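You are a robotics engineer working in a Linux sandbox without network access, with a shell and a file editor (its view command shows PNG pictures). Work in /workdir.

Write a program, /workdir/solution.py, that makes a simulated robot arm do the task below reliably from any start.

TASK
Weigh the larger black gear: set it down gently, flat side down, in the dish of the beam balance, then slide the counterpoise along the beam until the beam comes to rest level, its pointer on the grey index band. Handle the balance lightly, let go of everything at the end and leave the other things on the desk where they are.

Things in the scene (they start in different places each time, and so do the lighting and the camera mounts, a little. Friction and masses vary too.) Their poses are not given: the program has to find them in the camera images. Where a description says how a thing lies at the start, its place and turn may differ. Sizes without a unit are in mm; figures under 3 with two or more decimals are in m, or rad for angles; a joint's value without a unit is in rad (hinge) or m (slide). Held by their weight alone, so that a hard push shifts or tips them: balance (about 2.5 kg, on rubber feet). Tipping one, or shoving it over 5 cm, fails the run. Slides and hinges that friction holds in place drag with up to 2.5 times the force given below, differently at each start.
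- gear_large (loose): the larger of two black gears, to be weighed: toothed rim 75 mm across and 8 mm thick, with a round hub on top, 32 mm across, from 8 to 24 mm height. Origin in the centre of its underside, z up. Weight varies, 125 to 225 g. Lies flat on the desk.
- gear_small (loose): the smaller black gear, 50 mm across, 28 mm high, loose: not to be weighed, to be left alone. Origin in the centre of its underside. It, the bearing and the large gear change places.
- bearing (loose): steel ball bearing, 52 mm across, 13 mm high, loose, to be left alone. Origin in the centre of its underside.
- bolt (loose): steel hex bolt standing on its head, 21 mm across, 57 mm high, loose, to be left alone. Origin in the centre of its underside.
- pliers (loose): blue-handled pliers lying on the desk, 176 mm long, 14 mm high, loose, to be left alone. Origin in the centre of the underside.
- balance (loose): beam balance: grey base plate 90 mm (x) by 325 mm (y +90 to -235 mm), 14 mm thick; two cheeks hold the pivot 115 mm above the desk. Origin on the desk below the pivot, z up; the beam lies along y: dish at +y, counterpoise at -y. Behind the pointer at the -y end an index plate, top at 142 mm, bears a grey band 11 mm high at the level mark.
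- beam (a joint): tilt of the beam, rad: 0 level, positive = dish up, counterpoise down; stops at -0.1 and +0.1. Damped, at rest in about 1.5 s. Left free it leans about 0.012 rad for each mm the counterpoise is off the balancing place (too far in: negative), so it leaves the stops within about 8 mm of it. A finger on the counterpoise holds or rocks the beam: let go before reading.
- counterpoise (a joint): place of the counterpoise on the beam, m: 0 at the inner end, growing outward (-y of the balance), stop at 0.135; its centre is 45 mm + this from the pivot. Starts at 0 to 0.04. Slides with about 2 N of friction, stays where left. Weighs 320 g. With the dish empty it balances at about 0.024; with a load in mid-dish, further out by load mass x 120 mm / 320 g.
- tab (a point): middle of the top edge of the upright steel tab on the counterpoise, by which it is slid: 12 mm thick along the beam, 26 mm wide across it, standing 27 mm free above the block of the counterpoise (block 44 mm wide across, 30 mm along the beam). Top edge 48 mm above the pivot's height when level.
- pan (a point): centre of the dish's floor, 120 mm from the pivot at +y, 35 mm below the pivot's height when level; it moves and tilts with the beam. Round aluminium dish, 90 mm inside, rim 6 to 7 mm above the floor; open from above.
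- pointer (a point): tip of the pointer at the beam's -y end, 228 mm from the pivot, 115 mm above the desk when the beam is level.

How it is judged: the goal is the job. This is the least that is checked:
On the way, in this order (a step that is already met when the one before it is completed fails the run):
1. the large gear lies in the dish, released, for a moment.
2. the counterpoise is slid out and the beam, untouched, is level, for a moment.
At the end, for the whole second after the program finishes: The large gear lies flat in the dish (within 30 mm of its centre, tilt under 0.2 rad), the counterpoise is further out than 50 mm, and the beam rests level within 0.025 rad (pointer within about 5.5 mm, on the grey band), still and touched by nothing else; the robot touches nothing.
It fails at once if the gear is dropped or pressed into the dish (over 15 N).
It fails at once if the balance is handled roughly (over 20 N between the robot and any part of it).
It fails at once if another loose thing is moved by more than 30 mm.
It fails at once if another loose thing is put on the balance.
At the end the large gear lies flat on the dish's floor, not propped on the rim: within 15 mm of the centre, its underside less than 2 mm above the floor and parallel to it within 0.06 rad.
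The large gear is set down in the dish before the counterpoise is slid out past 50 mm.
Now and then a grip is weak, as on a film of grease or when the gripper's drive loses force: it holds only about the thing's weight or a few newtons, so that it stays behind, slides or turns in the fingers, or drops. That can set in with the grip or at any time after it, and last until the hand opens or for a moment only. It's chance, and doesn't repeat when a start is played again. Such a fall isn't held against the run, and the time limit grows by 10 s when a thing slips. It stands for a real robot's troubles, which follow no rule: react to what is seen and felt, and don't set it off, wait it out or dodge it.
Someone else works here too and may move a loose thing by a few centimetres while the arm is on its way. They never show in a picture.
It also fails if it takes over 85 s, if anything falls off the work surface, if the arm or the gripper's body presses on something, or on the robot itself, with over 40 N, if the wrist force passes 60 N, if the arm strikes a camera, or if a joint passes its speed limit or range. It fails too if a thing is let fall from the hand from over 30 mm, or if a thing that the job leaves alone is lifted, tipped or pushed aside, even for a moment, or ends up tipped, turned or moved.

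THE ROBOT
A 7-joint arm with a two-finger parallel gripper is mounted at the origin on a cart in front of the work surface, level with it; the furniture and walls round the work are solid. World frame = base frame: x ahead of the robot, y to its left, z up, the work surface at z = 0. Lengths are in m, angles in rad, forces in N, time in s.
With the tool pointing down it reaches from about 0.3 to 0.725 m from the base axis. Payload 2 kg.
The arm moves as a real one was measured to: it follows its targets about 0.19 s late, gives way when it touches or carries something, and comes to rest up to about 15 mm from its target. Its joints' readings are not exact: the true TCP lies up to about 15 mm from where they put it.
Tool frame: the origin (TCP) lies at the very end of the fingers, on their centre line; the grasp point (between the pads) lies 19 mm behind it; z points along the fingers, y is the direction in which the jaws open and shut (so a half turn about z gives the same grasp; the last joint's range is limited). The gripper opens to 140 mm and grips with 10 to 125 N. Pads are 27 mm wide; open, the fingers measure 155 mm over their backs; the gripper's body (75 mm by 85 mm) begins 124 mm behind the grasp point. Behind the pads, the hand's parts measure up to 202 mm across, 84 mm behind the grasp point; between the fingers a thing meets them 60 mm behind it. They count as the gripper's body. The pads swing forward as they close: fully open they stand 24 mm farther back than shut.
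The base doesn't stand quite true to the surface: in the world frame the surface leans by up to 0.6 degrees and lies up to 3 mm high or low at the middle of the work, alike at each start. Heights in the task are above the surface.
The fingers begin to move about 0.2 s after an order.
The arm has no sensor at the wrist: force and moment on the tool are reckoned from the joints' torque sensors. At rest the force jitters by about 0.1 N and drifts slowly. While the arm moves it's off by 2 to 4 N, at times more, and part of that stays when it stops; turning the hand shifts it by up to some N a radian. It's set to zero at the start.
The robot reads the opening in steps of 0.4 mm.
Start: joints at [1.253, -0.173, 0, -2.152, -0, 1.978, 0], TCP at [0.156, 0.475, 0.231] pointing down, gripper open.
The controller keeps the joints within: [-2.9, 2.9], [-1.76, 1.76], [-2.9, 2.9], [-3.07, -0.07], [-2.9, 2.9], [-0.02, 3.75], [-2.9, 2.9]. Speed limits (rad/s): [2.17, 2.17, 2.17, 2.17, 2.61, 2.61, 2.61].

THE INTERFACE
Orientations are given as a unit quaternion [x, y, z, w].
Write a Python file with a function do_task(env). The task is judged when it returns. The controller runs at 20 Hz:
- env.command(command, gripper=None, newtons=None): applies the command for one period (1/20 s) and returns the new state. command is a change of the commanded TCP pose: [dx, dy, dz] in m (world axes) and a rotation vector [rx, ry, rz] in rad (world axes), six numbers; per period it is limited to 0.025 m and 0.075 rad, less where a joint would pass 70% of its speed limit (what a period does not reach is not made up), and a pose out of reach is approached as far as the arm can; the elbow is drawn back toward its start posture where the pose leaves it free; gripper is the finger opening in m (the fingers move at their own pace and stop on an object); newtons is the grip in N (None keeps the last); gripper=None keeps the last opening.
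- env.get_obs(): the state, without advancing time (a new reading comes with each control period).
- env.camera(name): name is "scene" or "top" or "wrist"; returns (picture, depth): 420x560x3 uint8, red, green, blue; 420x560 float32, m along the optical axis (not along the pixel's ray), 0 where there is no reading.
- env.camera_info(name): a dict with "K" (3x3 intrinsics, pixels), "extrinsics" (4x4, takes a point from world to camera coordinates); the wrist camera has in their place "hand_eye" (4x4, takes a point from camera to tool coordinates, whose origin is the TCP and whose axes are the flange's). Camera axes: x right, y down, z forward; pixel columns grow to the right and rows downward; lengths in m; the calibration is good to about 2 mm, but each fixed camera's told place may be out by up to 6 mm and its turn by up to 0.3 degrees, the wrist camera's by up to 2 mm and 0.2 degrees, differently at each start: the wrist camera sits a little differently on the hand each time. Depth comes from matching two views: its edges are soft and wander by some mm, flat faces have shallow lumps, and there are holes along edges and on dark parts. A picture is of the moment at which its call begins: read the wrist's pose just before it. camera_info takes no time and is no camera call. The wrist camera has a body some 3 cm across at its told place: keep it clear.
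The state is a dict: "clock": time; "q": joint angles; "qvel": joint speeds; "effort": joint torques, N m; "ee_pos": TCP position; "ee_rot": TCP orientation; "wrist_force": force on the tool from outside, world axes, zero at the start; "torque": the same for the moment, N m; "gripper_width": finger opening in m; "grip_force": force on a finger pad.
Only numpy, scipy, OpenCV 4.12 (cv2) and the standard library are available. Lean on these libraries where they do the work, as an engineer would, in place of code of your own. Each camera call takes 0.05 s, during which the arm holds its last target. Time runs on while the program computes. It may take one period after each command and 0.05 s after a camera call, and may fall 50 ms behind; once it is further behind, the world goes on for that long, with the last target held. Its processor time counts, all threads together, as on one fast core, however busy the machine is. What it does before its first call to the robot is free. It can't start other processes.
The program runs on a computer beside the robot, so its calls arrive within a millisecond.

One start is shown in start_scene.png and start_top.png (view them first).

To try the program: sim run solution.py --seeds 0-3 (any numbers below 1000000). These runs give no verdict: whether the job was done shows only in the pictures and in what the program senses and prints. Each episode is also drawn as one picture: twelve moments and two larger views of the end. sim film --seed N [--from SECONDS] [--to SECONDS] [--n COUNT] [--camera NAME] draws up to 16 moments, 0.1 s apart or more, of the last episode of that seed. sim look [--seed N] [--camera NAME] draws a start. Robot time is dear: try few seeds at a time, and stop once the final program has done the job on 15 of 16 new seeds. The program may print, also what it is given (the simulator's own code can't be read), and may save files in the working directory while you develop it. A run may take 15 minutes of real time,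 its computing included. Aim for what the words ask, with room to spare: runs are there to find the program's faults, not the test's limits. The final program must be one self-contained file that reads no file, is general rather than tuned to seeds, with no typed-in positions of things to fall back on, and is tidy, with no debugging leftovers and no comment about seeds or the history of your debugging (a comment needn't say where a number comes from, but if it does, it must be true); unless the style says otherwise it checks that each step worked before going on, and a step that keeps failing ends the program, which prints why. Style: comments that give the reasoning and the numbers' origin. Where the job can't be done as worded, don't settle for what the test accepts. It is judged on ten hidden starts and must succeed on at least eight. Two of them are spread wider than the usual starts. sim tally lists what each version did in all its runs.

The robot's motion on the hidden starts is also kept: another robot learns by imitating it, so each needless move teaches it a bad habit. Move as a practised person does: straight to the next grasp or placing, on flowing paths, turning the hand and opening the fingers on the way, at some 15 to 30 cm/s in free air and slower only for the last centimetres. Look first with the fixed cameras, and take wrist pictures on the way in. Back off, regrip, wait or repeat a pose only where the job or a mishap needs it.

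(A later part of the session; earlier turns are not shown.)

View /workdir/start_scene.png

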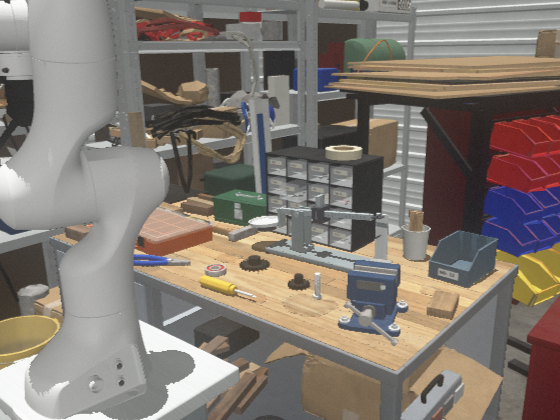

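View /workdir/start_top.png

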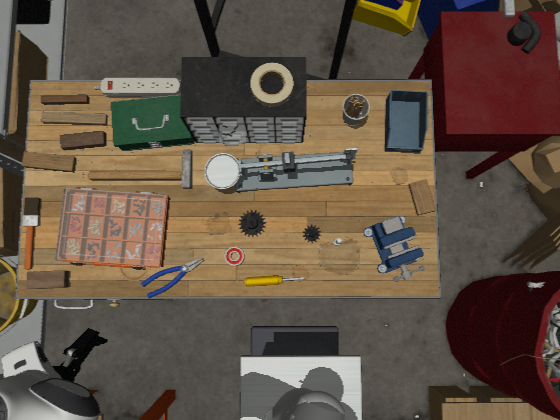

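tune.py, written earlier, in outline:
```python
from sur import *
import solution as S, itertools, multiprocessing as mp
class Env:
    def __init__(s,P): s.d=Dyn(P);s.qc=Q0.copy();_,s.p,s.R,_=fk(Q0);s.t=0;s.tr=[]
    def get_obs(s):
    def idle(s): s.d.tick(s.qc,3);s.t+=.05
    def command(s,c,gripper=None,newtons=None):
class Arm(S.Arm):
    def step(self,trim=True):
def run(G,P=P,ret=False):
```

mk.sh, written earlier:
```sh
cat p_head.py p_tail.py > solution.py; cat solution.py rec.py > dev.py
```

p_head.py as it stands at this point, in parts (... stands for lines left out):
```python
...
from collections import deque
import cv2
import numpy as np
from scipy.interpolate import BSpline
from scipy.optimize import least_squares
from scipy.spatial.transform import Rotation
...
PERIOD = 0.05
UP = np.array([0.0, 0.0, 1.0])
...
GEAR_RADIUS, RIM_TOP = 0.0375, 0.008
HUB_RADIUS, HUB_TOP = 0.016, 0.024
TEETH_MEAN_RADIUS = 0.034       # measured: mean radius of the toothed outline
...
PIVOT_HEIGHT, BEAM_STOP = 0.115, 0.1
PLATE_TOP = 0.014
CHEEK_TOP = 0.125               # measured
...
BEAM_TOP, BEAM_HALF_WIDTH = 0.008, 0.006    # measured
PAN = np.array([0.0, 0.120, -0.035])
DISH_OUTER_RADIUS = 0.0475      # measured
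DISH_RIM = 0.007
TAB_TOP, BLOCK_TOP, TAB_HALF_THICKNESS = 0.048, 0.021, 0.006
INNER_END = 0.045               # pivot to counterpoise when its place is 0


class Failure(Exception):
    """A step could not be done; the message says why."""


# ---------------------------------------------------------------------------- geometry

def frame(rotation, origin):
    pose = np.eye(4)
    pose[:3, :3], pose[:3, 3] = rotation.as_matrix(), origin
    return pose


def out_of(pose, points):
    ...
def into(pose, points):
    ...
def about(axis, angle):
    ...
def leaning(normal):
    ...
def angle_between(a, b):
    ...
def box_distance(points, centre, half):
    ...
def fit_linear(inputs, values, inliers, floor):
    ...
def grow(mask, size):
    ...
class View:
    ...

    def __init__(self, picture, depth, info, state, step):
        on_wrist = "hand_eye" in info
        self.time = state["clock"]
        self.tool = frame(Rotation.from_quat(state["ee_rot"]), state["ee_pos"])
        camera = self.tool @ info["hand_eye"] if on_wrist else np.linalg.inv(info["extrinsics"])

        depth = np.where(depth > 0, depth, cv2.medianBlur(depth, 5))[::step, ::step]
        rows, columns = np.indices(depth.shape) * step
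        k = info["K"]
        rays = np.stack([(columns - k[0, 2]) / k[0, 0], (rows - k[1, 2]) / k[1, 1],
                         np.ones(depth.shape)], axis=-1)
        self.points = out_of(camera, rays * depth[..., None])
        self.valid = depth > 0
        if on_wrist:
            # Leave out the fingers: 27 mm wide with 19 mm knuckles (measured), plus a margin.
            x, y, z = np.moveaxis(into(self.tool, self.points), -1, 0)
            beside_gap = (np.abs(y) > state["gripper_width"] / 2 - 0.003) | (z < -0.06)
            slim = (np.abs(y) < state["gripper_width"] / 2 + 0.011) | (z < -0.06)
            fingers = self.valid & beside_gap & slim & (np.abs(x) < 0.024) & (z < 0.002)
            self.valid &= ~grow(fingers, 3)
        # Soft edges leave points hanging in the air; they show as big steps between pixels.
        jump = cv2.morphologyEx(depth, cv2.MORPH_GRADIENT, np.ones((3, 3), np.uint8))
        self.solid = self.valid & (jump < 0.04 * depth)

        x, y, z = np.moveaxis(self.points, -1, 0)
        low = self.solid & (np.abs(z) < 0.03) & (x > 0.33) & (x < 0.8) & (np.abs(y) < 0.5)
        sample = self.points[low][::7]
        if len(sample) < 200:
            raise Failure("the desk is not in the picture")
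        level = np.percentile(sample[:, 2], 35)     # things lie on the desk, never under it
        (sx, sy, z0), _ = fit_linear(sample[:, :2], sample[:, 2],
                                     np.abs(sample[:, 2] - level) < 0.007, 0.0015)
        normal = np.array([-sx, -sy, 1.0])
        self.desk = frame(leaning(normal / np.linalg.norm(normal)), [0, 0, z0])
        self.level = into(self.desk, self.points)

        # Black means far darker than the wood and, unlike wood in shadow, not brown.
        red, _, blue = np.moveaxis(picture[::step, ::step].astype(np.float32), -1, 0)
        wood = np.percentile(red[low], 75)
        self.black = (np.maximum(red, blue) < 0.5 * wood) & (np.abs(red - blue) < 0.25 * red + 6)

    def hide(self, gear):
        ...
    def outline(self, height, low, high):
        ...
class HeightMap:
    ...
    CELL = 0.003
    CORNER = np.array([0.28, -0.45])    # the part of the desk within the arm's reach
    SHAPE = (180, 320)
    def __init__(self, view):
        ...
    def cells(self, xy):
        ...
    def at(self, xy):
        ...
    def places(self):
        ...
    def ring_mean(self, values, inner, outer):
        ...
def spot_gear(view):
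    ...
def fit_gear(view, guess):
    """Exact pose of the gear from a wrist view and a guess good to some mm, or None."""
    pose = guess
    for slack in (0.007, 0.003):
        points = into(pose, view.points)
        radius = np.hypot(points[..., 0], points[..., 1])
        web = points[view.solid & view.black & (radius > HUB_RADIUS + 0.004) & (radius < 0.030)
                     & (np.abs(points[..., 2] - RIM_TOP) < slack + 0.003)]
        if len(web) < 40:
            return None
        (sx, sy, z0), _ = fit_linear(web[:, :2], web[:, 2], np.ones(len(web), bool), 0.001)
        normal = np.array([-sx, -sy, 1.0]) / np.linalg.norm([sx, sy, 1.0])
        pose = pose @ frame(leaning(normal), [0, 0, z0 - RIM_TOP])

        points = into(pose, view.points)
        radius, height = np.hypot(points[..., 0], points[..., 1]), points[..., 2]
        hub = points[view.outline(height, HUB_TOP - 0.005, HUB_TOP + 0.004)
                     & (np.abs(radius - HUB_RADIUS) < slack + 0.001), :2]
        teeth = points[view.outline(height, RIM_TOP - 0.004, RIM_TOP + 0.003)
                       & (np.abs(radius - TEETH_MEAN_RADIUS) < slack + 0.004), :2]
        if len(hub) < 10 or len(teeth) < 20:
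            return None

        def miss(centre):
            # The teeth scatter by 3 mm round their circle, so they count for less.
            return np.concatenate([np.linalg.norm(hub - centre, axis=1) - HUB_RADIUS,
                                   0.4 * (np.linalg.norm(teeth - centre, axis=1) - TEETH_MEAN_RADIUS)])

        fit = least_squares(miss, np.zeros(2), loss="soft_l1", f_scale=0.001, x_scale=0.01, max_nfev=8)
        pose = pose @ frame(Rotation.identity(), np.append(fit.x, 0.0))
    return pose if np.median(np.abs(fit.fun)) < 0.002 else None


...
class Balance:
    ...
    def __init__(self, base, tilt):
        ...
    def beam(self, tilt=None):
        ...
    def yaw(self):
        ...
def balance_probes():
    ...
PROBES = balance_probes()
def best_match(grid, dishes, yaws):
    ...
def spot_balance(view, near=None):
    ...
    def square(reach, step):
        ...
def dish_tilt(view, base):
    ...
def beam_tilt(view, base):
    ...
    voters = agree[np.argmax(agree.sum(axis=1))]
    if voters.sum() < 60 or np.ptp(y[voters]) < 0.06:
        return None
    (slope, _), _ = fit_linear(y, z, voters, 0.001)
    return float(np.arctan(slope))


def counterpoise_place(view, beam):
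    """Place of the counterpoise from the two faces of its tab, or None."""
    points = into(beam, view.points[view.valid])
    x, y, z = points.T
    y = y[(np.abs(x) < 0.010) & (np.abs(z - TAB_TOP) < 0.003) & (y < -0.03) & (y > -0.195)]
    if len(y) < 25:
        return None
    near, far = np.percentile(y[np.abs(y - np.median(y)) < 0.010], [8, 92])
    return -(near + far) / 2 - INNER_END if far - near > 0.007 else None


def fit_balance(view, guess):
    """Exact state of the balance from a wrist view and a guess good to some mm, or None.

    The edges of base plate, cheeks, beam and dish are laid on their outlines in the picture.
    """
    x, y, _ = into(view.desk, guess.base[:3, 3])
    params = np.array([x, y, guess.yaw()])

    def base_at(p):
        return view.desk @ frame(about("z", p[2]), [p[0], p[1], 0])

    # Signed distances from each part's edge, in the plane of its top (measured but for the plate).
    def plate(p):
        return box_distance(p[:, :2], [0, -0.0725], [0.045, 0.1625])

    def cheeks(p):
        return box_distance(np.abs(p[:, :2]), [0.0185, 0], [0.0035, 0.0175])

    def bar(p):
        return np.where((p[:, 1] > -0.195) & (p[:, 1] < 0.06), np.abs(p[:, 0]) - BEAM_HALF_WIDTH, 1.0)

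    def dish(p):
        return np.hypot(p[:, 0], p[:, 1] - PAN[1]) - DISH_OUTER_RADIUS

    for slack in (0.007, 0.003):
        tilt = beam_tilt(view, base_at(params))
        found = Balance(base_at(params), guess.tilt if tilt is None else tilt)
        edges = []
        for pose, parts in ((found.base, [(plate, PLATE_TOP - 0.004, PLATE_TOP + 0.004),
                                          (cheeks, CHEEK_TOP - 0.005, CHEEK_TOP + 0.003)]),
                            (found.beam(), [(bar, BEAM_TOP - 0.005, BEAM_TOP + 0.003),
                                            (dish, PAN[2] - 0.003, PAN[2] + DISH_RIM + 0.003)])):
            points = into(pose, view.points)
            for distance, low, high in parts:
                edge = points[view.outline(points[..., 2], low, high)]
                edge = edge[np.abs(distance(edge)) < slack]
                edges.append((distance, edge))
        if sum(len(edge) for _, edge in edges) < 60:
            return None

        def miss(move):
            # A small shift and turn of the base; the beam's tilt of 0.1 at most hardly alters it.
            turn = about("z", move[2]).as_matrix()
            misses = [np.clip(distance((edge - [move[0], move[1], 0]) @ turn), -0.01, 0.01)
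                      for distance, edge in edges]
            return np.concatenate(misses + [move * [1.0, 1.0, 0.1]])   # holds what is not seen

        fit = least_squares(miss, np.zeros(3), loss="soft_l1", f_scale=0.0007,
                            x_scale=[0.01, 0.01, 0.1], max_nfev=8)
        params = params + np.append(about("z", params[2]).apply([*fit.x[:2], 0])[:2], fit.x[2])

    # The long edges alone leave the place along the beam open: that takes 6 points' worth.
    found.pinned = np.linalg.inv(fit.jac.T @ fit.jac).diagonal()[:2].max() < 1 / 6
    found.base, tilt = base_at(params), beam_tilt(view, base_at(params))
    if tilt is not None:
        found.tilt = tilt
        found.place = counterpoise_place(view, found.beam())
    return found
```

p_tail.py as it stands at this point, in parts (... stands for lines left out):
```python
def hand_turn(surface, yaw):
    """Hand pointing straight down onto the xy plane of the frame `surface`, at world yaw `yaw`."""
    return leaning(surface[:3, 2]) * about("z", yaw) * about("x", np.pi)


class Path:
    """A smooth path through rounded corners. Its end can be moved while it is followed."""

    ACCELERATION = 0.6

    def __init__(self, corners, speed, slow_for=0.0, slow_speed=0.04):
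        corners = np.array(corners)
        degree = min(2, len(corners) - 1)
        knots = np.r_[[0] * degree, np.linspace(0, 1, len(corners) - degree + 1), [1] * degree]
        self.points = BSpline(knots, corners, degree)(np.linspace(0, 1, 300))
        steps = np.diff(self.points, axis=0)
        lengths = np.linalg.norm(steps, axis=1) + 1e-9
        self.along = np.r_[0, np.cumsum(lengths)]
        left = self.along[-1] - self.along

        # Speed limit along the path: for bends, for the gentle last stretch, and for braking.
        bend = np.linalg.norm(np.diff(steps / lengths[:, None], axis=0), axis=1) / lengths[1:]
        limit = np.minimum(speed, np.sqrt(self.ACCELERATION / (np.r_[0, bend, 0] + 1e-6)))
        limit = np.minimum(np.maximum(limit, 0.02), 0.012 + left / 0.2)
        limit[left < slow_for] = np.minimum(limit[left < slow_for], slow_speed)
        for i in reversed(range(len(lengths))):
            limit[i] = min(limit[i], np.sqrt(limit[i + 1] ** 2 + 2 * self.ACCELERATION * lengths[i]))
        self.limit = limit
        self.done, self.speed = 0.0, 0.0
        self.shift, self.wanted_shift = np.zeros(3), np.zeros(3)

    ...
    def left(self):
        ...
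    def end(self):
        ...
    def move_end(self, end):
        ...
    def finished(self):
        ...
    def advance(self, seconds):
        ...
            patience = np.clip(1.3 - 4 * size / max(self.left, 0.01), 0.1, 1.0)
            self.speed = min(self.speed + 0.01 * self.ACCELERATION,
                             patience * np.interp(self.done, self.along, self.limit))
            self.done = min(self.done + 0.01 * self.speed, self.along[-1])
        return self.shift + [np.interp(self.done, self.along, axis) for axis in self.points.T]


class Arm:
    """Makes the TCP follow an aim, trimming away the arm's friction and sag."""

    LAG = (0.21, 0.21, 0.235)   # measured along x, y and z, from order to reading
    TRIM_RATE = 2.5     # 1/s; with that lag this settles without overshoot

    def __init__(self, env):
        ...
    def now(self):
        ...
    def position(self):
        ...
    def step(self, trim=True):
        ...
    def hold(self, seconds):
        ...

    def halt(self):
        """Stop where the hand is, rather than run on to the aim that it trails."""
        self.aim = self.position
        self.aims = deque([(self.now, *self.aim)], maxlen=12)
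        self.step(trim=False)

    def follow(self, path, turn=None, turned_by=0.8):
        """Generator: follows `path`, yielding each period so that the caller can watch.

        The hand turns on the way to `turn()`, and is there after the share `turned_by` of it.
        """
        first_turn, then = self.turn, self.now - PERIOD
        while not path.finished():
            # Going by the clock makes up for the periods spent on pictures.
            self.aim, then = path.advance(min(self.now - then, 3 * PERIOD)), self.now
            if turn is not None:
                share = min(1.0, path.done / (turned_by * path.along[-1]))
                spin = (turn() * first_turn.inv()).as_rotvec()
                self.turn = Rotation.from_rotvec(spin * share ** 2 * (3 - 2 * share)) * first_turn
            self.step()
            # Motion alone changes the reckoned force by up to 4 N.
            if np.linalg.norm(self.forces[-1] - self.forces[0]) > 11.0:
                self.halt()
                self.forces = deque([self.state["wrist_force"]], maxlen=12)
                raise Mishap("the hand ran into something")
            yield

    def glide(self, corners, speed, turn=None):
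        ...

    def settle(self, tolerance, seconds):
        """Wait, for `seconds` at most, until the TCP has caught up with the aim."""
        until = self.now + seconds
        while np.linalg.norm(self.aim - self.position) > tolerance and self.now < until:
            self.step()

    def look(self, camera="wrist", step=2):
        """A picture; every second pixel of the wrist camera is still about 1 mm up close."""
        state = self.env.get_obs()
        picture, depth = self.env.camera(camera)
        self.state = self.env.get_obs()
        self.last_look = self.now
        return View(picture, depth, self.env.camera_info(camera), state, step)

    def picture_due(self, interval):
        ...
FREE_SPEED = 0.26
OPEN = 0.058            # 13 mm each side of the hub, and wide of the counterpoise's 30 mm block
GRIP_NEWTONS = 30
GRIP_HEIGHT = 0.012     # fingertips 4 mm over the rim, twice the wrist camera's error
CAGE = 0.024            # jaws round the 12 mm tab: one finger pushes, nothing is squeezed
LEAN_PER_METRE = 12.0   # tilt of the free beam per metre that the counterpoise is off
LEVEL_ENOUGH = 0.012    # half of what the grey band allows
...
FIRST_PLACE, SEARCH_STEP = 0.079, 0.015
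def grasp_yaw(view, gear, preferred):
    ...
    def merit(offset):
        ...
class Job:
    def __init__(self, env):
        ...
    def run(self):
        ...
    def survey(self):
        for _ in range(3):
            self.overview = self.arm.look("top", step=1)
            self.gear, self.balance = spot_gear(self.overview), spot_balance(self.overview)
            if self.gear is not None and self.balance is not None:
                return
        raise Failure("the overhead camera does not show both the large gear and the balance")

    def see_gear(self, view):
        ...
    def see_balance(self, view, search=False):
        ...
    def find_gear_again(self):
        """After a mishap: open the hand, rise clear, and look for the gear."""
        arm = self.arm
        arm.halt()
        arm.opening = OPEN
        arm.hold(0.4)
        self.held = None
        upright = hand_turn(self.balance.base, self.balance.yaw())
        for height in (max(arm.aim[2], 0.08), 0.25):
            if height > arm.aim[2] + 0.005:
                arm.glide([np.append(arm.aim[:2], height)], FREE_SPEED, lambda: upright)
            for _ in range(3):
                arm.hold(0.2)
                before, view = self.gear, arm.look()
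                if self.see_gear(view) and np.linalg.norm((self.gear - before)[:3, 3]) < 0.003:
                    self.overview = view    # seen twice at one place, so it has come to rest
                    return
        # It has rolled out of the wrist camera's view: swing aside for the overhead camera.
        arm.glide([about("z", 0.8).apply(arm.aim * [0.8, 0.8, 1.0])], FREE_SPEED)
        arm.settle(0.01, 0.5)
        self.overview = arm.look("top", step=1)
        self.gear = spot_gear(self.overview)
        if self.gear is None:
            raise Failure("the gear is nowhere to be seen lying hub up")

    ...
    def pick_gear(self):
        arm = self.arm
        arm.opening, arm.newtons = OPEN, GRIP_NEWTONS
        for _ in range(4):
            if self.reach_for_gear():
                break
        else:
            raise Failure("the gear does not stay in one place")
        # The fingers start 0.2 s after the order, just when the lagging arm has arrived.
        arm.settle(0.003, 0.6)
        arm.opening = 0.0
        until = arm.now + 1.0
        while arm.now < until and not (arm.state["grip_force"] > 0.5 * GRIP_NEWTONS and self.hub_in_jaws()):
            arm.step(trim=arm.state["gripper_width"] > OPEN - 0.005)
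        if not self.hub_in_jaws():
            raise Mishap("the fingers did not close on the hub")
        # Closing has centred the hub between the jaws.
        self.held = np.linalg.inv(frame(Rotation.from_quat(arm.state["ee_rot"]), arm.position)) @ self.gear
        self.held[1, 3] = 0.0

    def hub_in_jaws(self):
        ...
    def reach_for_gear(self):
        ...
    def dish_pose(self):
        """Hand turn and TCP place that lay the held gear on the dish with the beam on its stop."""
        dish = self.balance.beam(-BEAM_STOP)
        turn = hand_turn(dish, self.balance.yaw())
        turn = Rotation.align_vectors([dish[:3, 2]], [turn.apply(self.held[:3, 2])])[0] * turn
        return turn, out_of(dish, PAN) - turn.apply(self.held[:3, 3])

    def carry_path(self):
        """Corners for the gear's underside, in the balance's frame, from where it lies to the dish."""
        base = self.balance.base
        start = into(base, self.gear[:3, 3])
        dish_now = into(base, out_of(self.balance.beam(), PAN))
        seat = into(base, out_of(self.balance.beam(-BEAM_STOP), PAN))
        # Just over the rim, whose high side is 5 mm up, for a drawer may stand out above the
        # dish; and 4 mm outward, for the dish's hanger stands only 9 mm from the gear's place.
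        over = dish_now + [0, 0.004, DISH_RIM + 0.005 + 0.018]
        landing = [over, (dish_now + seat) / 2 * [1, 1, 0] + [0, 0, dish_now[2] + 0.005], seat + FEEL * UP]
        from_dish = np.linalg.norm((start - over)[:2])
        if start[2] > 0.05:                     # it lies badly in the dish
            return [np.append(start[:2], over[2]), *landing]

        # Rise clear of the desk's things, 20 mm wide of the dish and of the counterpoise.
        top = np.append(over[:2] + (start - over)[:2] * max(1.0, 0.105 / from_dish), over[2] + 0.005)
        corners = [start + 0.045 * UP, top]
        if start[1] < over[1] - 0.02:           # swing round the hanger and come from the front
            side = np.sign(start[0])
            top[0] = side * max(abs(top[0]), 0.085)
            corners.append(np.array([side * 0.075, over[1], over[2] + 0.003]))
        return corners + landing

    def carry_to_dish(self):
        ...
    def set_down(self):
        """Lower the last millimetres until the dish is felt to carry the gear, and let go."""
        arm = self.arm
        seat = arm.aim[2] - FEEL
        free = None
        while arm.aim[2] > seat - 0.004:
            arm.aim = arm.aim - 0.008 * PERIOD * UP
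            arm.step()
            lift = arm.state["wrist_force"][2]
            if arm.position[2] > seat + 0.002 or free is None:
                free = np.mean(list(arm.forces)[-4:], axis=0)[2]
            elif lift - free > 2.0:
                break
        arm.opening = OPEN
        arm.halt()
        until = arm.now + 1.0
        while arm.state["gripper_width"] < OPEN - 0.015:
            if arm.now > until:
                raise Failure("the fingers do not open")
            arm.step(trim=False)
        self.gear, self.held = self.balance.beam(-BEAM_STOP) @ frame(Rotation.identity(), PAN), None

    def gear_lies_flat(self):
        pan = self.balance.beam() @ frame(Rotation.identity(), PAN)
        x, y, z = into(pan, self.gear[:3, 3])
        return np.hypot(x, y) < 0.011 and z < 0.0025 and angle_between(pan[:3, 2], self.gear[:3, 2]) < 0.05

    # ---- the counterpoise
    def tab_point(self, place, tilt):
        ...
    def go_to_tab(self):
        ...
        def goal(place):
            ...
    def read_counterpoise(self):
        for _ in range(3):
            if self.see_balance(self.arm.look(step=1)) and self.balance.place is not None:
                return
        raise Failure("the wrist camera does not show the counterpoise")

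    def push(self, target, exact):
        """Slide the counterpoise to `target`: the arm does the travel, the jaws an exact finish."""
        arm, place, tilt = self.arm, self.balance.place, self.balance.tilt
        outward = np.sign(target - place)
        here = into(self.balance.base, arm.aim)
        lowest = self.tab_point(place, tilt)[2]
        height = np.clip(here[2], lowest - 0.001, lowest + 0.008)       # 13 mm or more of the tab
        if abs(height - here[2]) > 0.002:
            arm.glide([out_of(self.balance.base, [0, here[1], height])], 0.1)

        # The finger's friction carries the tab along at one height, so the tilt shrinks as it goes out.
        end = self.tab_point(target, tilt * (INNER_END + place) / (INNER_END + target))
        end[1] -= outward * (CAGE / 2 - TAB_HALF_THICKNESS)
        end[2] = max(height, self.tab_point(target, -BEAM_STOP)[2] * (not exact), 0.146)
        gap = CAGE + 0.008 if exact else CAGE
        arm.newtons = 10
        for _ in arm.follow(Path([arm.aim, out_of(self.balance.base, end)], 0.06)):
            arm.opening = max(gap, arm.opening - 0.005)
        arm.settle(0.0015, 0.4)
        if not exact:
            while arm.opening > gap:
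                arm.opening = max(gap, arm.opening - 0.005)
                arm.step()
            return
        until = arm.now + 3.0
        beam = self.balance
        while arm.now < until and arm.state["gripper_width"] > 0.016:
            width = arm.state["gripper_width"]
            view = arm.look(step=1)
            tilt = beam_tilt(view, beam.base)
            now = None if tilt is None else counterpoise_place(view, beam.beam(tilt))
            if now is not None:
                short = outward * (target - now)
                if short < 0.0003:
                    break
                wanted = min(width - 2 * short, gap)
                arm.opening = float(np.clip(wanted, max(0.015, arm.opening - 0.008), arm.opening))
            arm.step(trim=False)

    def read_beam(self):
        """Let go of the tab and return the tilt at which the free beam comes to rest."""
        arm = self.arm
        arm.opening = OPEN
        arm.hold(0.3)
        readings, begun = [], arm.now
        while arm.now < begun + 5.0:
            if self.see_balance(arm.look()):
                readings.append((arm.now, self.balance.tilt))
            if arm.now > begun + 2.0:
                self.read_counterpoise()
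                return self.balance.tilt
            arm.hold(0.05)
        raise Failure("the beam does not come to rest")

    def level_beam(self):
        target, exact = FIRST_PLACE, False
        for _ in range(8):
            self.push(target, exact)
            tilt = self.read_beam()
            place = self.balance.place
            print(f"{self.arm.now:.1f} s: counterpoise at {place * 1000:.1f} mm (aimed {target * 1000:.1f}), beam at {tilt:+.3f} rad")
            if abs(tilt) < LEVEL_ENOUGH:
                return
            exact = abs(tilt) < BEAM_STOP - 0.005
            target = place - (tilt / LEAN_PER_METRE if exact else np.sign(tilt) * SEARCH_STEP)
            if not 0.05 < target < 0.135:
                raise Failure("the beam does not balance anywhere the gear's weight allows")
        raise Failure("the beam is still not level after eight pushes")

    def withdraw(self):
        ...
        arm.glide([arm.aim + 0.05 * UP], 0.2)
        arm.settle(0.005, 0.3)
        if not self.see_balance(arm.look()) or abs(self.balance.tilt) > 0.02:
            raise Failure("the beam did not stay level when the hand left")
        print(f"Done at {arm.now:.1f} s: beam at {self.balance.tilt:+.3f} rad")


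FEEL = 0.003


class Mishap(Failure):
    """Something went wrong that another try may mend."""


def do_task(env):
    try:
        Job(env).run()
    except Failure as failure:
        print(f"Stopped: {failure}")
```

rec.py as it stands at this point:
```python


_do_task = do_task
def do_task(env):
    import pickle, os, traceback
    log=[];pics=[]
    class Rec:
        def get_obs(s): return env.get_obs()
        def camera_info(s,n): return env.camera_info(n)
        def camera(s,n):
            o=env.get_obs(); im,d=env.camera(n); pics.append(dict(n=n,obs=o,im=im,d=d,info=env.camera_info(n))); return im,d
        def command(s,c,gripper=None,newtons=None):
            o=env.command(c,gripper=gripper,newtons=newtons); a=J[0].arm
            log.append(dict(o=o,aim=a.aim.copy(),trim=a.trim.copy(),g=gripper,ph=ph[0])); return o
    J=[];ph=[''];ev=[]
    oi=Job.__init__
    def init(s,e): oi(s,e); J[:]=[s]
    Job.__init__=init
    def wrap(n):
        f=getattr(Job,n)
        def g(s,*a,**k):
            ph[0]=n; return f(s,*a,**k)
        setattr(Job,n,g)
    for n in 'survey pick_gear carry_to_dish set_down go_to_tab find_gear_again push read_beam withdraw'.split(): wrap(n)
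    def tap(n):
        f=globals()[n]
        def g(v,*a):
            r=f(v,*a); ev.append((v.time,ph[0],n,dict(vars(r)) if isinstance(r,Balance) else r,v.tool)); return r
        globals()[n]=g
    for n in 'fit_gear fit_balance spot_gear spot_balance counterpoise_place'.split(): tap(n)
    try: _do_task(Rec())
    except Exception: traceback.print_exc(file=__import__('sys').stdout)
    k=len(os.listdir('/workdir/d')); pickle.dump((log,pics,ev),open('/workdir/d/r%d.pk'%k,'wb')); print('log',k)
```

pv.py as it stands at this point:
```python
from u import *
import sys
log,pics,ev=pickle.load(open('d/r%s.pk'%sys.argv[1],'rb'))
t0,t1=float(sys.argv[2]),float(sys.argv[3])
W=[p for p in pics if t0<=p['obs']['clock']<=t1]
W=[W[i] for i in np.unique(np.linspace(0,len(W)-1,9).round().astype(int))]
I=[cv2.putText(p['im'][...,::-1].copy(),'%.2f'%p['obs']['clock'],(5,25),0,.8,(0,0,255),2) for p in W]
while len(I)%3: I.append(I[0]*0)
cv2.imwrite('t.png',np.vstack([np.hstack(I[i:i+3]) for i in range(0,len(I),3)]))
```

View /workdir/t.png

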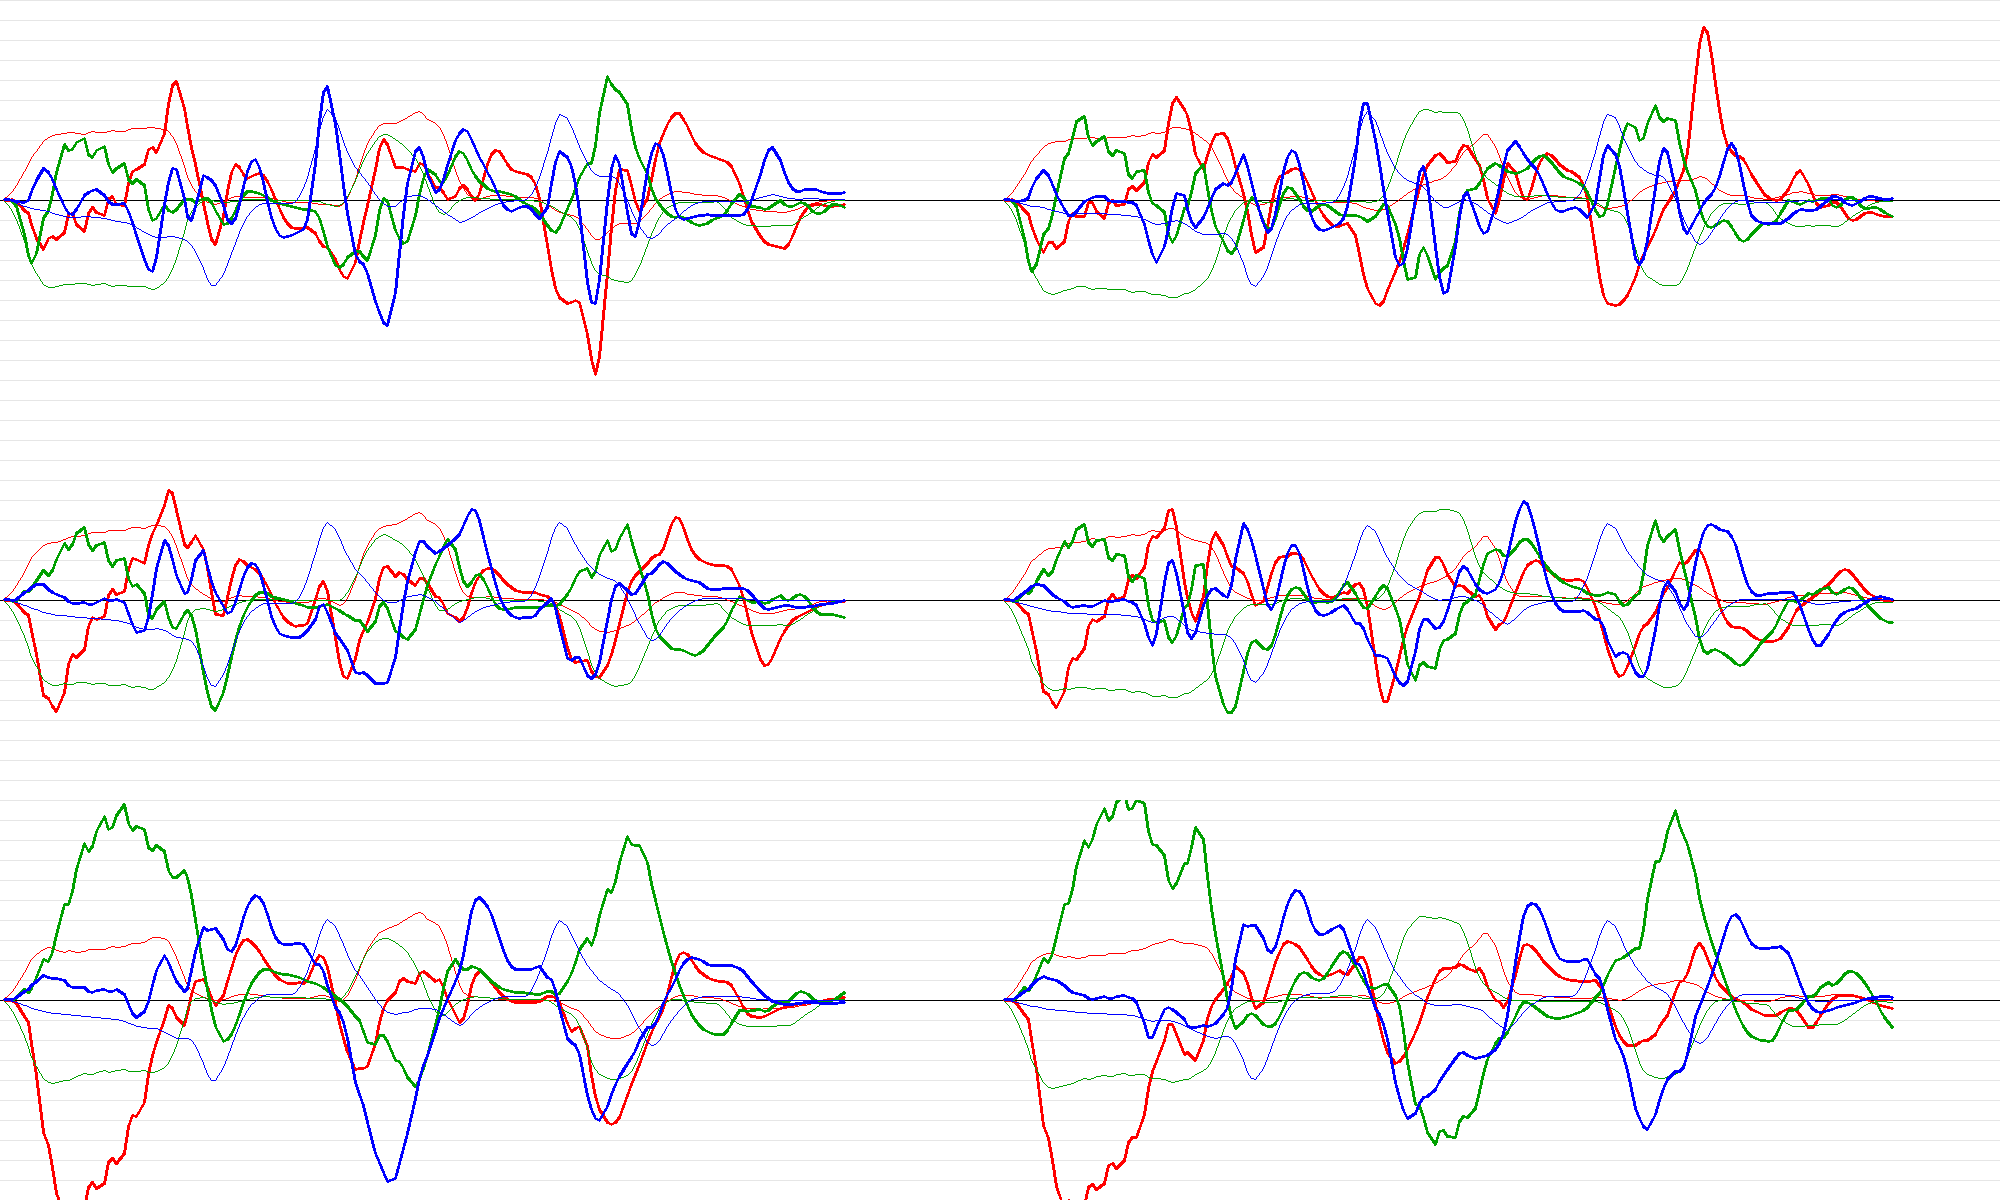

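```bash
cd /workdir; cat > a8.py <<'E'
from tune import *
def f(G):
    rng=np.random.default_rng(0);o=[run(G)]
    for k in range(2):
        Q=P.copy();Q[14:21]*=rng.uniform(.6,1.4,7);Q[7:14]*=rng.uniform(.85,1.15,7);o.append(run(G,Q))
    return o
Gs=list(itertools.product((.4,.8),(1.5,3),(1,),(.1,),(0,.06),(.175,.19),(1,),(0,.9),(.006,)))
with mp.get_context('fork').Pool(4) as p: R=p.map(f,Gs)
for G,r in zip(Gs,R): print(G,r[0][0].round(1),r[0][1].round(1),np.max([x[1] for x in r[1:]],0).round(1))
E
OPENBLAS_NUM_THREADS=1 python3 a8.py
```

```text
(0.4, 1.5, 1, 0.1, 0, 0.175, 1, 0, 0.006) [ 6.7  3.1 10.3  0.2] [10.7  6.2 17.1  0.3] [13.   7.7 16.8  0.3]
(0.4, 1.5, 1, 0.1, 0, 0.175, 1, 0.9, 0.006) [5.7 3.4 7.1 0.4] [ 7.7  5.8 11.5  0.6] [ 7.8  5.9 11.3  0.6]
(0.4, 1.5, 1, 0.1, 0, 0.19, 1, 0, 0.006) [5.8 2.9 9.2 0.2] [ 9.9  5.8 16.5  0.3] [12.4  7.8 16.1  0.3]
(0.4, 1.5, 1, 0.1, 0, 0.19, 1, 0.9, 0.006) [5.1 2.7 6.2 0.4] [6.4 5.2 9.6 0.6] [6.6 5.4 9.1 0.6]
(0.4, 1.5, 1, 0.1, 0.06, 0.175, 1, 0, 0.006) [6.2 2.8 9.6 0.4] [10.4  5.4 15.7  0.6] [11.6  6.7 15.2  0.6]
(0.4, 1.5, 1, 0.1, 0.06, 0.175, 1, 0.9, 0.006) [4.5 2.5 5.8 0.6] [ 6.4  4.4 10.3  0.8] [ 7.1  4.9 10.1  0.8]
(0.4, 1.5, 1, 0.1, 0.06, 0.19, 1, 0, 0.006) [5.3 2.7 8.5 0.4] [ 9.3  5.2 14.9  0.6] [10.9  6.9 14.5  0.6]
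(0.4, 1.5, 1, 0.1, 0.06, 0.19, 1, 0.9, 0.006) [4.1 2.  5.3 0.6] [5.6 4.1 8.7 0.8] [6.1 4.5 8.3 0.8]
(0.4, 3, 1, 0.1, 0, 0.175, 1, 0, 0.006) [7.1 3.4 9.8 0.3] [11.5  7.2 16.6  0.4] [13.6  6.8 16.8  0.4]
(0.4, 3, 1, 0.1, 0, 0.175, 1, 0.9, 0.006) [6.7 3.5 7.8 0.5] [ 9.5  6.7 11.9  0.7] [ 9.3  6.9 11.8  0.7]
(0.4, 3, 1, 0.1, 0, 0.19, 1, 0, 0.006) [6.4 2.9 8.9 0.3] [11.2  6.9 15.4  0.4] [13.   6.5 15.2  0.4]
(0.4, 3, 1, 0.1, 0, 0.19, 1, 0.9, 0.006) [5.9 2.8 6.7 0.4] [8.7 5.8 9.7 0.6] [8.6 5.8 9.5 0.7]
(0.4, 3, 1, 0.1, 0.06, 0.175, 1, 0, 0.006) [6.6 2.5 8.9 0.4] [11.   6.1 14.8  0.6] [13.   5.6 14.9  0.6]
(0.4, 3, 1, 0.1, 0.06, 0.175, 1, 0.9, 0.006) [5.9 2.9 6.7 0.6] [ 7.2  5.7 10.8  0.8] [ 7.   5.4 10.6  0.8]
(0.4, 3, 1, 0.1, 0.06, 0.19, 1, 0, 0.006) [5.9 2.2 8.  0.4] [10.3  6.2 13.6  0.6] [12.3  5.5 13.4  0.6]
(0.4, 3, 1, 0.1, 0.06, 0.19, 1, 0.9, 0.006) [5.3 2.1 5.9 0.6] [6.6 5.  8.8 0.8] [6.5 4.6 8.6 0.8]
(0.8, 1.5, 1, 0.1, 0, 0.175, 1, 0, 0.006) [6.  2.  9.4 0.4] [ 9.2  4.8 15.1  0.5] [11.1  5.  14.9  0.5]
(0.8, 1.5, 1, 0.1, 0, 0.175, 1, 0.9, 0.006) [5.3 2.3 6.5 0.5] [8.1 4.4 9.5 0.8] [8.1 4.  9.6 0.8]
(0.8, 1.5, 1, 0.1, 0, 0.19, 1, 0, 0.006) [5.4 2.  8.2 0.3] [ 8.3  4.7 14.1  0.5] [10.6  4.6 13.9  0.5]
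(0.8, 1.5, 1, 0.1, 0, 0.19, 1, 0.9, 0.006) [4.8 2.1 5.6 0.5] [7.  3.9 7.9 0.7] [7.  3.9 7.8 0.7]
(0.8, 1.5, 1, 0.1, 0.06, 0.175, 1, 0, 0.006) [5.2 1.8 8.7 0.5] [ 9.1  3.1 13.7  0.7] [10.4  4.6 13.3  0.8]
(0.8, 1.5, 1, 0.1, 0.06, 0.175, 1, 0.9, 0.006) [4.  1.6 5.3 0.7] [6.6 2.8 8.5 0.9] [6.8 3.7 8.4 0.9]
(0.8, 1.5, 1, 0.1, 0.06, 0.19, 1, 0, 0.006) [4.6 1.8 7.6 0.5] [ 8.4  3.  12.9  0.7] [ 9.7  4.9 12.6  0.7]
(0.8, 1.5, 1, 0.1, 0.06, 0.19, 1, 0.9, 0.006) [3.7 1.4 4.6 0.7] [5.8 2.7 7.2 0.9] [6.1 3.2 7.  0.9]
(0.8, 3, 1, 0.1, 0, 0.175, 1, 0, 0.006) [7.1 2.4 9.4 0.5] [10.8  5.3 14.9  0.7] [12.1  4.4 14.7  0.7]
(0.8, 3, 1, 0.1, 0, 0.175, 1, 0.9, 0.006) [6.2 2.3 7.2 0.6] [9.2 4.1 9.9 0.8] [ 8.8  4.  10.   0.9]
(0.8, 3, 1, 0.1, 0, 0.19, 1, 0, 0.006) [6.4 2.4 8.4 0.4] [10.2  5.7 13.7  0.6] [11.6  4.5 13.5  0.6]
(0.8, 3, 1, 0.1, 0, 0.19, 1, 0.9, 0.006) [5.5 2.1 6.3 0.6] [7.6 4.2 8.1 0.8] [7.4 3.9 8.2 0.8]
(0.8, 3, 1, 0.1, 0.06, 0.175, 1, 0, 0.006) [5.6 1.6 8.3 0.6] [10.   4.1 12.9  0.8] [11.8  3.9 12.6  0.8]
(0.8, 3, 1, 0.1, 0.06, 0.175, 1, 0.9, 0.006) [5.  1.7 6.  0.7] [7.1 4.  8.8 1. ] [7.1 3.6 8.8 1. ]
(0.8, 3, 1, 0.1, 0.06, 0.19, 1, 0, 0.006) [5.  1.6 7.3 0.6] [ 9.4  4.3 12.3  0.8] [11.2  3.9 12.   0.8]
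(0.8, 3, 1, 0.1, 0.06, 0.19, 1, 0.9, 0.006) [4.5 1.5 5.2 0.7] [5.9 3.4 7.2 1. ] [6.1 3.4 7.1 1. ]
```

```bash
cd /workdir; rm d/r3.pk; python3 - <<'E'
s=open('p_head.py').read()
s=s.replace("cv2.medianBlur(depth, 5))[::step, ::step]\n        rows, columns = np.indices(depth.shape) * step","cv2.medianBlur(depth, 5))[::step[0], ::step[1]]\n        rows, columns = np.indices(depth.shape) * np.reshape(step, (2, 1, 1))")
s=s.replace("picture[::step, ::step]","picture[::step[0], ::step[1]]")
s=s.replace('''    """A step could not be done; the message says why."""
''','''    """A step could not be done; the message says why."""


class Mishap(Failure):
    """Something went wrong that another try may mend."""
''')
a=s.index('def counterpoise_place');b=s.index('def fit_balance')
s=s[:a]+'''def counterpoise_place(view, beam):
    """Place of the counterpoise, or None. Read from the ends of its block's front ledge,
    which sticks out past the fingers and so stays in sight during a push."""
    x, y, z = into(beam, view.points[view.valid]).T
    y = y[(x > -0.022) & (x < -0.015) & (np.abs(z - BLOCK_TOP) < 0.004) & (y < -0.025) & (y > -0.2)]
    if len(y) < 40:
        return None
    outer, inner = np.percentile(y[np.abs(y - np.median(y)) < 0.019], [5, 95])
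    return -(outer + inner) / 2 - INNER_END if inner - outer > 0.024 else None


'''+s[b:]
s=s.replace("def fit_balance(view, guess):","def fit_balance(view, guess, slacks=(0.007, 0.003)):").replace('''    for slack in (0.007, 0.003):
        tilt =''','''    for slack in slacks:
        tilt =''')
open('p_head.py','w').write(s)

s=open('p_tail.py').read()
s=s.replace('''FEEL = 0.003


class Mishap(Failure):
    """Something went wrong that another try may mend."""


''','')
s=s.replace("ACCELERATION = 0.6","ACCELERATION = 0.5")
s=s.replace("speed, slow_for=0.0, slow_speed=0.04):","speed, end_speed=0.012):")
s=s.replace("0.012 + left / 0.2)\n        limit[left < slow_for] = np.minimum(limit[left < slow_for], slow_speed)\n","end_speed + left / 0.22)\n")
a=s.index('class Arm:');b=s.index('    def follow(')
s=s[:a]+'''def jacobian(q, reach):
    """Jacobian of the point `reach` along the last joint's axis (the arm is a Franka Panda)."""
    pose, axes, origins = np.eye(4), [], []
    for (a, d, alpha), angle in zip(Arm.LINKS, q):
        ca, sa, c, s = np.cos(alpha), np.sin(alpha), np.cos(angle), np.sin(angle)
        pose = pose @ [[c, -s, 0, a], [s * ca, c * ca, -sa, -d * sa], [s * sa, c * sa, ca, d * ca], [0, 0, 0, 1]]
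        axes.append(pose[:3, 2])
        origins.append(pose[:3, 3])
    point = origins[-1] + reach * axes[-1]
    return np.hstack([np.cross(axes, point - np.array(origins)), axes]).T


class Arm:
    """Makes the TCP follow an aim, 0.2 s behind it.

    Left to itself the arm is a soft spring whose joints stick, and it stops up to 15 mm off.
    So each order is the aim, plus the stretch that overcomes the joints' friction, plus
    feedback on the error that remains.
    """

    # The Panda's link table (a, d, alpha); with TCP_REACH it reproduces the reported TCP.
    LINKS = ((0, 0.333, 0), (0, 0, -np.pi / 2), (0, 0.316, np.pi / 2), (0.0825, 0, np.pi / 2),
             (-0.0825, 0.384, -np.pi / 2), (0, 0, np.pi / 2), (0.088, 0, np.pi / 2))
    FLANGE_REACH, TCP_REACH = 0.107, 0.3509
    # A spring-and-friction model fitted to a recorded run, which it matched to 1 mm rms.
    JOINT_STIFFNESS = np.diag([128.0, 24.0, 53.0, 13.0, 14.0, 28.0, 51.0])
    FLANGE_STIFFNESS = 330.0
    JOINT_FRICTION = np.array([0.86, 0.95, 0.29, 0.68, 0.30, 0.50, 0.80])
    ELBOW_RETURN = 0.035    # share of joint 3's angle that the controller takes back per period
    # Tuned on that model, where it began to ring at about twice these gains.
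    LAG, GAIN, INTEGRAL_GAIN, DAMPING = 0.2, 0.8, 1.8, 0.06

    def __init__(self, env):
        self.env = env
        self.state = env.get_obs()
        self.aim = self.sent = self.position
        self.turn = self.last_turn = self.sent_turn = Rotation.from_quat(self.state["ee_rot"])
        self.aims = deque([(self.now, *self.aim)], maxlen=12)
        self.forces = deque([self.state["wrist_force"]], maxlen=12)
        self.error, self.feedback, self.trim = np.zeros((3, 3))
        self.sliding = np.zeros(7)      # -1 to 1: the way each joint was last asked to move
        self.opening, self.newtons = self.state["gripper_width"], None
        self.last_look = -np.inf

    @property
    def now(self):
        return self.state["clock"]

    @property
    def position(self):
        return np.array(self.state["ee_pos"])

    def due(self):
        """Where the TCP should be by now: the aim of LAG ago, smoothed as the arm smooths it."""
        times, *axes = np.array(self.aims).T
        moments = self.now - self.LAG + np.linspace(-0.1, 0.1, 5)
        return np.array([np.interp(moments, times, axis).mean() for axis in axes])

    def friction_stretch(self):
        """The offset of the order (shift and turn) that just overcomes the joints' friction."""
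        q = self.state["q"]
        tcp, flange = jacobian(q, self.TCP_REACH), jacobian(q, self.FLANGE_REACH)[:3]
        inverse = np.linalg.pinv(tcp)
        twist = np.r_[self.aim - self.aims[-1][1:], (self.turn * self.last_turn.inv()).as_rotvec()]
        joint_steps = inverse @ twist - (np.eye(7) - inverse @ tcp)[:, 2] * self.ELBOW_RETURN * q[2]
        self.sliding = np.clip(self.sliding + joint_steps / 0.006, -1, 1)
        stiffness = self.JOINT_STIFFNESS + self.FLANGE_STIFFNESS * flange.T @ flange
        return 0.9 * tcp @ np.linalg.solve(stiffness, self.JOINT_FRICTION * self.sliding)

    def step(self, pressing=None):
        """One control period. Along the direction `pressing` the error is a contact's doing,
        and is not summed up, lest the force grow."""
        stretch = self.friction_stretch()
        move = self.aim + stretch[:3] + self.feedback + self.trim - self.sent
        move *= min(1.0, 0.0245 / max(np.linalg.norm(move), 1e-9))      # the controller's limits
        spin = (Rotation.from_rotvec(stretch[3:]) * self.turn * self.sent_turn.inv()).as_rotvec()
        spin *= min(1.0, 0.074 / max(np.linalg.norm(spin), 1e-9))
        self.sent, self.sent_turn = self.sent + move, Rotation.from_rotvec(spin) * self.sent_turn
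        self.state = self.env.command(np.r_[move, spin], gripper=self.opening, newtons=self.newtons)

        elapsed = max(self.now - self.aims[-1][0], PERIOD)
        self.aims.append((self.now, *self.aim))
        self.last_turn = self.turn
        self.forces.append(self.state["wrist_force"])
        error = np.clip(self.due() - self.position, -0.012, 0.012)
        self.feedback = self.GAIN * error + self.DAMPING * (error - self.error) / elapsed
        self.error = error
        if pressing is not None:
            error = error - pressing * (pressing @ error)
        self.trim = np.clip(self.trim + self.INTEGRAL_GAIN * min(elapsed, 0.1) * error, -0.02, 0.02)
        # Motion alone changes the reckoned force by up to 4 N, and the counterpoise drags with 5 N.
        if np.linalg.norm(self.forces[-1] - self.forces[0]) > 11.0:
            self.forces = deque([self.state["wrist_force"]], maxlen=12)
            self.halt()
            raise Mishap("the hand ran into something")

    def hold(self, seconds, pressing=None):
        until = self.now + seconds
        while self.now < until - 1e-6:
            self.step(pressing)

    def halt(self):
        """Aim at where the hand is. That stops it, and takes the load off whatever it presses."""
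        self.aim = self.position
        self.aims = deque([(self.now, *self.aim)], maxlen=12)
        self.error, self.feedback = np.zeros((2, 3))

'''+s[b:]
s=s.replace('''            # Motion alone changes the reckoned force by up to 4 N.
            if np.linalg.norm(self.forces[-1] - self.forces[0]) > 11.0:
                self.halt()
                self.forces = deque([self.state["wrist_force"]], maxlen=12)
                raise Mishap("the hand ran into something")
''','')
s=s.replace('camera="wrist", step=2','camera="wrist", step=(2, 2)').replace('"top", step=1','"top", step=(1, 1)')
s=s.replace('''            arm.step(trim=arm.state["gripper_width"] > OPEN - 0.005)''','''            arm.step()''')
a=s.index('    def carry_path');b=s.index('    def gear_lies_flat')
s=s[:a]+'''    def over_dish(self, height):
        """TCP place with the gear `height` above its final seat, over the dish's middle.

        The empty dish may be up to 24 mm higher; for each mm of that it lies 0.29 mm further out.
        """
        raised = np.clip(height, 0.0, PAN[1] * (self.balance.tilt + BEAM_STOP))
        return self.dish_pose()[1] + self.balance.base[:3, :3] @ [0, raised * -PAN[2] / PAN[1], height]

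    def rim_height(self):
        """Height above its final seat at which the gear is 5 mm clear of the dish's rim."""
        return (PAN[1] + GEAR_RADIUS) * (self.balance.tilt + BEAM_STOP) + DISH_RIM + 0.005

    def carry_corners(self):
        """Corners of the TCP's path, in the balance's frame, from the grasp to just over the rim."""
        base = self.balance.base
        start, end = into(base, [self.arm.aim, self.over_dish(self.rim_height())])
        # Come in low, for a drawer stands out behind the dish at the height of the beam; and a
        # little outward, for the dish's hanger is only 9 mm from the gear's place (measured).
        over = end + [0, 0.003, 0.018]
        if start[2] > 0.06:                     # it lies badly on the dish
            return [np.append(start[:2], over[2]), over, end]

        # Rise clear of the desk's things, keeping 20 mm from the dish and the counterpoise.
        outward = (start - over)[:2]
        top = np.append(over[:2] + outward * max(1.0, 0.105 / np.linalg.norm(outward)), over[2] + 0.005)
        corners = [start + 0.045 * UP, top]
        if start[1] < over[1] - 0.02:           # swing round the hanger and come in from the side
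            side = np.sign(start[0])
            top[0] = side * max(abs(top[0]), 0.085)
            corners.append(np.array([side * 0.075, over[1], over[2] + 0.003]))
        return corners + [over, end]

    def watch_carry(self, search):
        """Check the gear in the hand, and update the balance. True if the balance was seen."""
        view = self.arm.look()
        gear = fit_gear(view, view.tool @ self.held)
        self.gear_missed = self.gear_missed + 1 if gear is None else 0
        if self.gear_missed > 1:
            raise Mishap("the gear is no longer seen in the hand")
        if gear is not None:
            self.gear, self.held = gear, np.linalg.inv(view.tool) @ gear
        view.hide(view.tool @ self.held)
        return view.tool[2, 3] > 0.07 and self.see_balance(view, search)

    def carry_to_dish(self):
        arm = self.arm
        path = Path([arm.aim, *out_of(self.balance.base, self.carry_corners())], 0.22, end_speed=0.02)
        seen, self.gear_missed = False, 0
        for _ in arm.follow(path, lambda: self.dish_pose()[0]):
            if not self.hub_in_jaws():
                raise Mishap("the gear slipped out of the fingers")
            if arm.picture_due(0.2):
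                if self.watch_carry(search=not seen):
                    seen = True
                    path.move_end(self.over_dish(self.rim_height()))
                if not seen and path.left < 0.05:
                    raise Failure("the wrist camera does not show the balance")

    def set_down(self):
        """Lower the gear, and the dish under it, until the stop is felt to carry them; let go."""
        arm = self.arm
        free, then, until = None, arm.now - PERIOD, arm.now + 6.0
        while True:
            if not self.hub_in_jaws():
                raise Mishap("the gear slipped out of the fingers")
            seat = self.dish_pose()[1][2]
            height, aimed = arm.position[2] - seat, arm.aim[2] - seat
            if free is None or height > 0.003:
                free = np.mean(list(arm.forces)[-3:], axis=0)[2]
            if aimed < -0.003 or (height < 0.003 and arm.forces[-1][2] - free > 1.8):
                break
            if arm.now > until:
                raise Failure("the gear cannot be centred over the dish")
            # The gear has 7.5 mm to spare all round: it goes below the rim only within half that.
            off_centre = np.linalg.norm((arm.position - self.over_dish(height))[:2])
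            speed = np.clip(aimed / 0.25, 0.010, 0.04)
            if aimed > self.rim_height() - 0.008:
                speed *= np.clip((0.0055 - off_centre) / 0.003, 0.0, 1.0)
            elapsed, then = min(arm.now - then, 3 * PERIOD), arm.now
            sideways = (self.over_dish(aimed) - arm.aim) * [1, 1, 0]
            arm.aim = arm.aim + 0.4 * sideways - speed * elapsed * UP
            arm.turn = self.dish_pose()[0]
            arm.step(pressing=UP if height < 0.003 else None)
            if aimed > 0.005 and arm.picture_due(0.2):
                self.watch_carry(search=False)

        arm.halt()
        arm.opening = OPEN
        until = arm.now + 1.0
        while arm.state["gripper_width"] < 2 * HUB_RADIUS + 0.005:
            if arm.now > until:
                raise Failure("the fingers do not open")
            arm.step(pressing=UP)
        self.balance.tilt = -BEAM_STOP
        self.gear, self.held = self.balance.beam() @ frame(Rotation.identity(), PAN), None

'''+s[b:]
s=s.replace("self.arm.look(step=1)","self.arm.look(step=(2, 1))")
a=s.index('    def push(');b=s.index('    def read_beam')
s=s[:a]+'''    def push(self, target):
        """Slide the counterpoise to `target`, watching it go.

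        Its drag bends the arm back by up to 10 mm, so the hand's place says little about its own.
        """
        arm, base = self.arm, self.balance.base
        place = self.balance.place
        outward = np.sign(target - place)
        along = -outward * base[:3, 1]
        here = into(base, arm.aim)
        lowest = self.tab_point(place, self.balance.tilt)[2]
        height = np.clip(here[2], lowest - 0.001, lowest + 0.008)       # 13 mm or more of the tab
        if abs(height - here[2]) > 0.002:
            arm.glide([out_of(base, [0, here[1], height])], 0.1)
        # End high enough for the beam to swing freely under the open fingers.
        end_height = max(height, 0.146, height + (target - place) * max(-self.balance.tilt - 0.05, 0))

        arm.newtons = 10
        speed, seen_from = 0.0, arm.position
        then, until = arm.now - PERIOD, arm.now + 8.0
        while True:
            touching = arm.state["grip_force"] > 0.2
            short = outward * (target - place) - (max((arm.position - seen_from) @ along, 0) if touching else 0)
            if short < 0.0005:
                break
            if arm.now > until:
                raise Failure("the counterpoise does not slide")
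            # Slow down by what is left once the orders already given have taken effect.
            wanted = np.clip((short - (arm.aim - arm.due()) @ along) / 0.3, 0.005, 0.07)
            if not touching:
                wanted = min(max(wanted, 0.012), 0.04) if arm.opening < CAGE + 0.01 else min(wanted, 0.02)
            elapsed, then = min(arm.now - then, 3 * PERIOD), arm.now
            speed = min(wanted, speed + 0.3 * elapsed)
            x, _, z = into(self.balance.base, arm.aim)
            arm.aim = arm.aim + speed * elapsed * along + base[:3, :3] @ [-0.2 * x, 0, 0.08 * (end_height - z)]
            if not touching or short > 0.012:
                arm.opening = max(CAGE, arm.opening - 0.09 * elapsed)
            arm.step(pressing=along)
            if arm.picture_due(0.05 if short < 0.015 else 0.2):
                view = arm.look(step=(2, 1))
                found = fit_balance(view, self.balance, slacks=(0.005,))
                if found is not None and found.place is not None:
                    self.balance, place, seen_from = found, found.place, view.tool[:3, 3]
        arm.halt()

'''+s[b:]
s=s.replace("target, exact = FIRST_PLACE, False","target = FIRST_PLACE").replace("self.push(target, exact)","self.push(target)")
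s=s.replace("if self.see_balance(arm.look()):\n                readings","if self.see_balance(arm.look(step=(2, 1))):\n                readings")
open('p_tail.py','w').write(s)

s=open('rec.py').read()
s=s.replace("im=im,d=d,info","im=im,d=d,info").replace("def g(v,*a):\n            r=f(v,*a)","def g(v,*a,**k):\n            r=f(v,*a,**k)")
s=s[:s.index("    k=len(os")]+'''    k=len([f for f in os.listdir('/workdir/d') if f.startswith('r')]); os.mkdir('/workdir/d/r%d_'%k); print('log',k)
    pickle.dump((log,ev),open('/workdir/d/r%d_/log'%k,'wb'))
    for i,p in enumerate(pics): pickle.dump(p,open('/workdir/d/r%d_/%03d'%(k,i),'wb'))
'''
s=s.replace("trim=a.trim.copy()","trim=a.sent-a.aim")
open('rec.py','w').write(s)
open('u.py','a').write('''
def load(k,pics=True):
    import glob
    log,ev=pickle.load(open('d/r%s_/log'%k,'rb'))
    return log,[pickle.load(open(f,'rb')) for f in sorted(glob.glob('d/r%s_/[0-9]*'%k))] if pics else None,ev
''')
for f in ('show.py','pv.py','a5.py'):
    s=open(f).read().replace("pickle.load(open('d/r%s.pk'%sys.argv[1],'rb'))","load(sys.argv[1]%s)"%(',False' if f=='show.py' else ''));open(f,'w').write(s)
E
sh mk.sh; sim run dev.py --seeds 1
```

```text
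seed 1: ran (28.82 s, 3.02 s of it while the program computed)
  peaks (forces smoothed over 0.04 s; joint_speed as a share of its limit): {'wrist_N': 4.64, 'joint_speed': 0.36}
  printed:
    15.0 s: counterpoise at 80.3 mm (aimed 79.0), beam at -0.101 rad
    18.5 s: counterpoise at 99.2 mm (aimed 95.3), beam at -0.098 rad
    21.9 s: counterpoise at 114.0 mm (aimed 114.2), beam at +0.086 rad
    26.5 s: counterpoise at 107.1 mm (aimed 106.8), beam at +0.001 rad
    Done at 27.4 s: beam at +0.001 rad
    log 2
seed 1 drawn, picture: /workdir/pics/film_5_1.png
1 run
```

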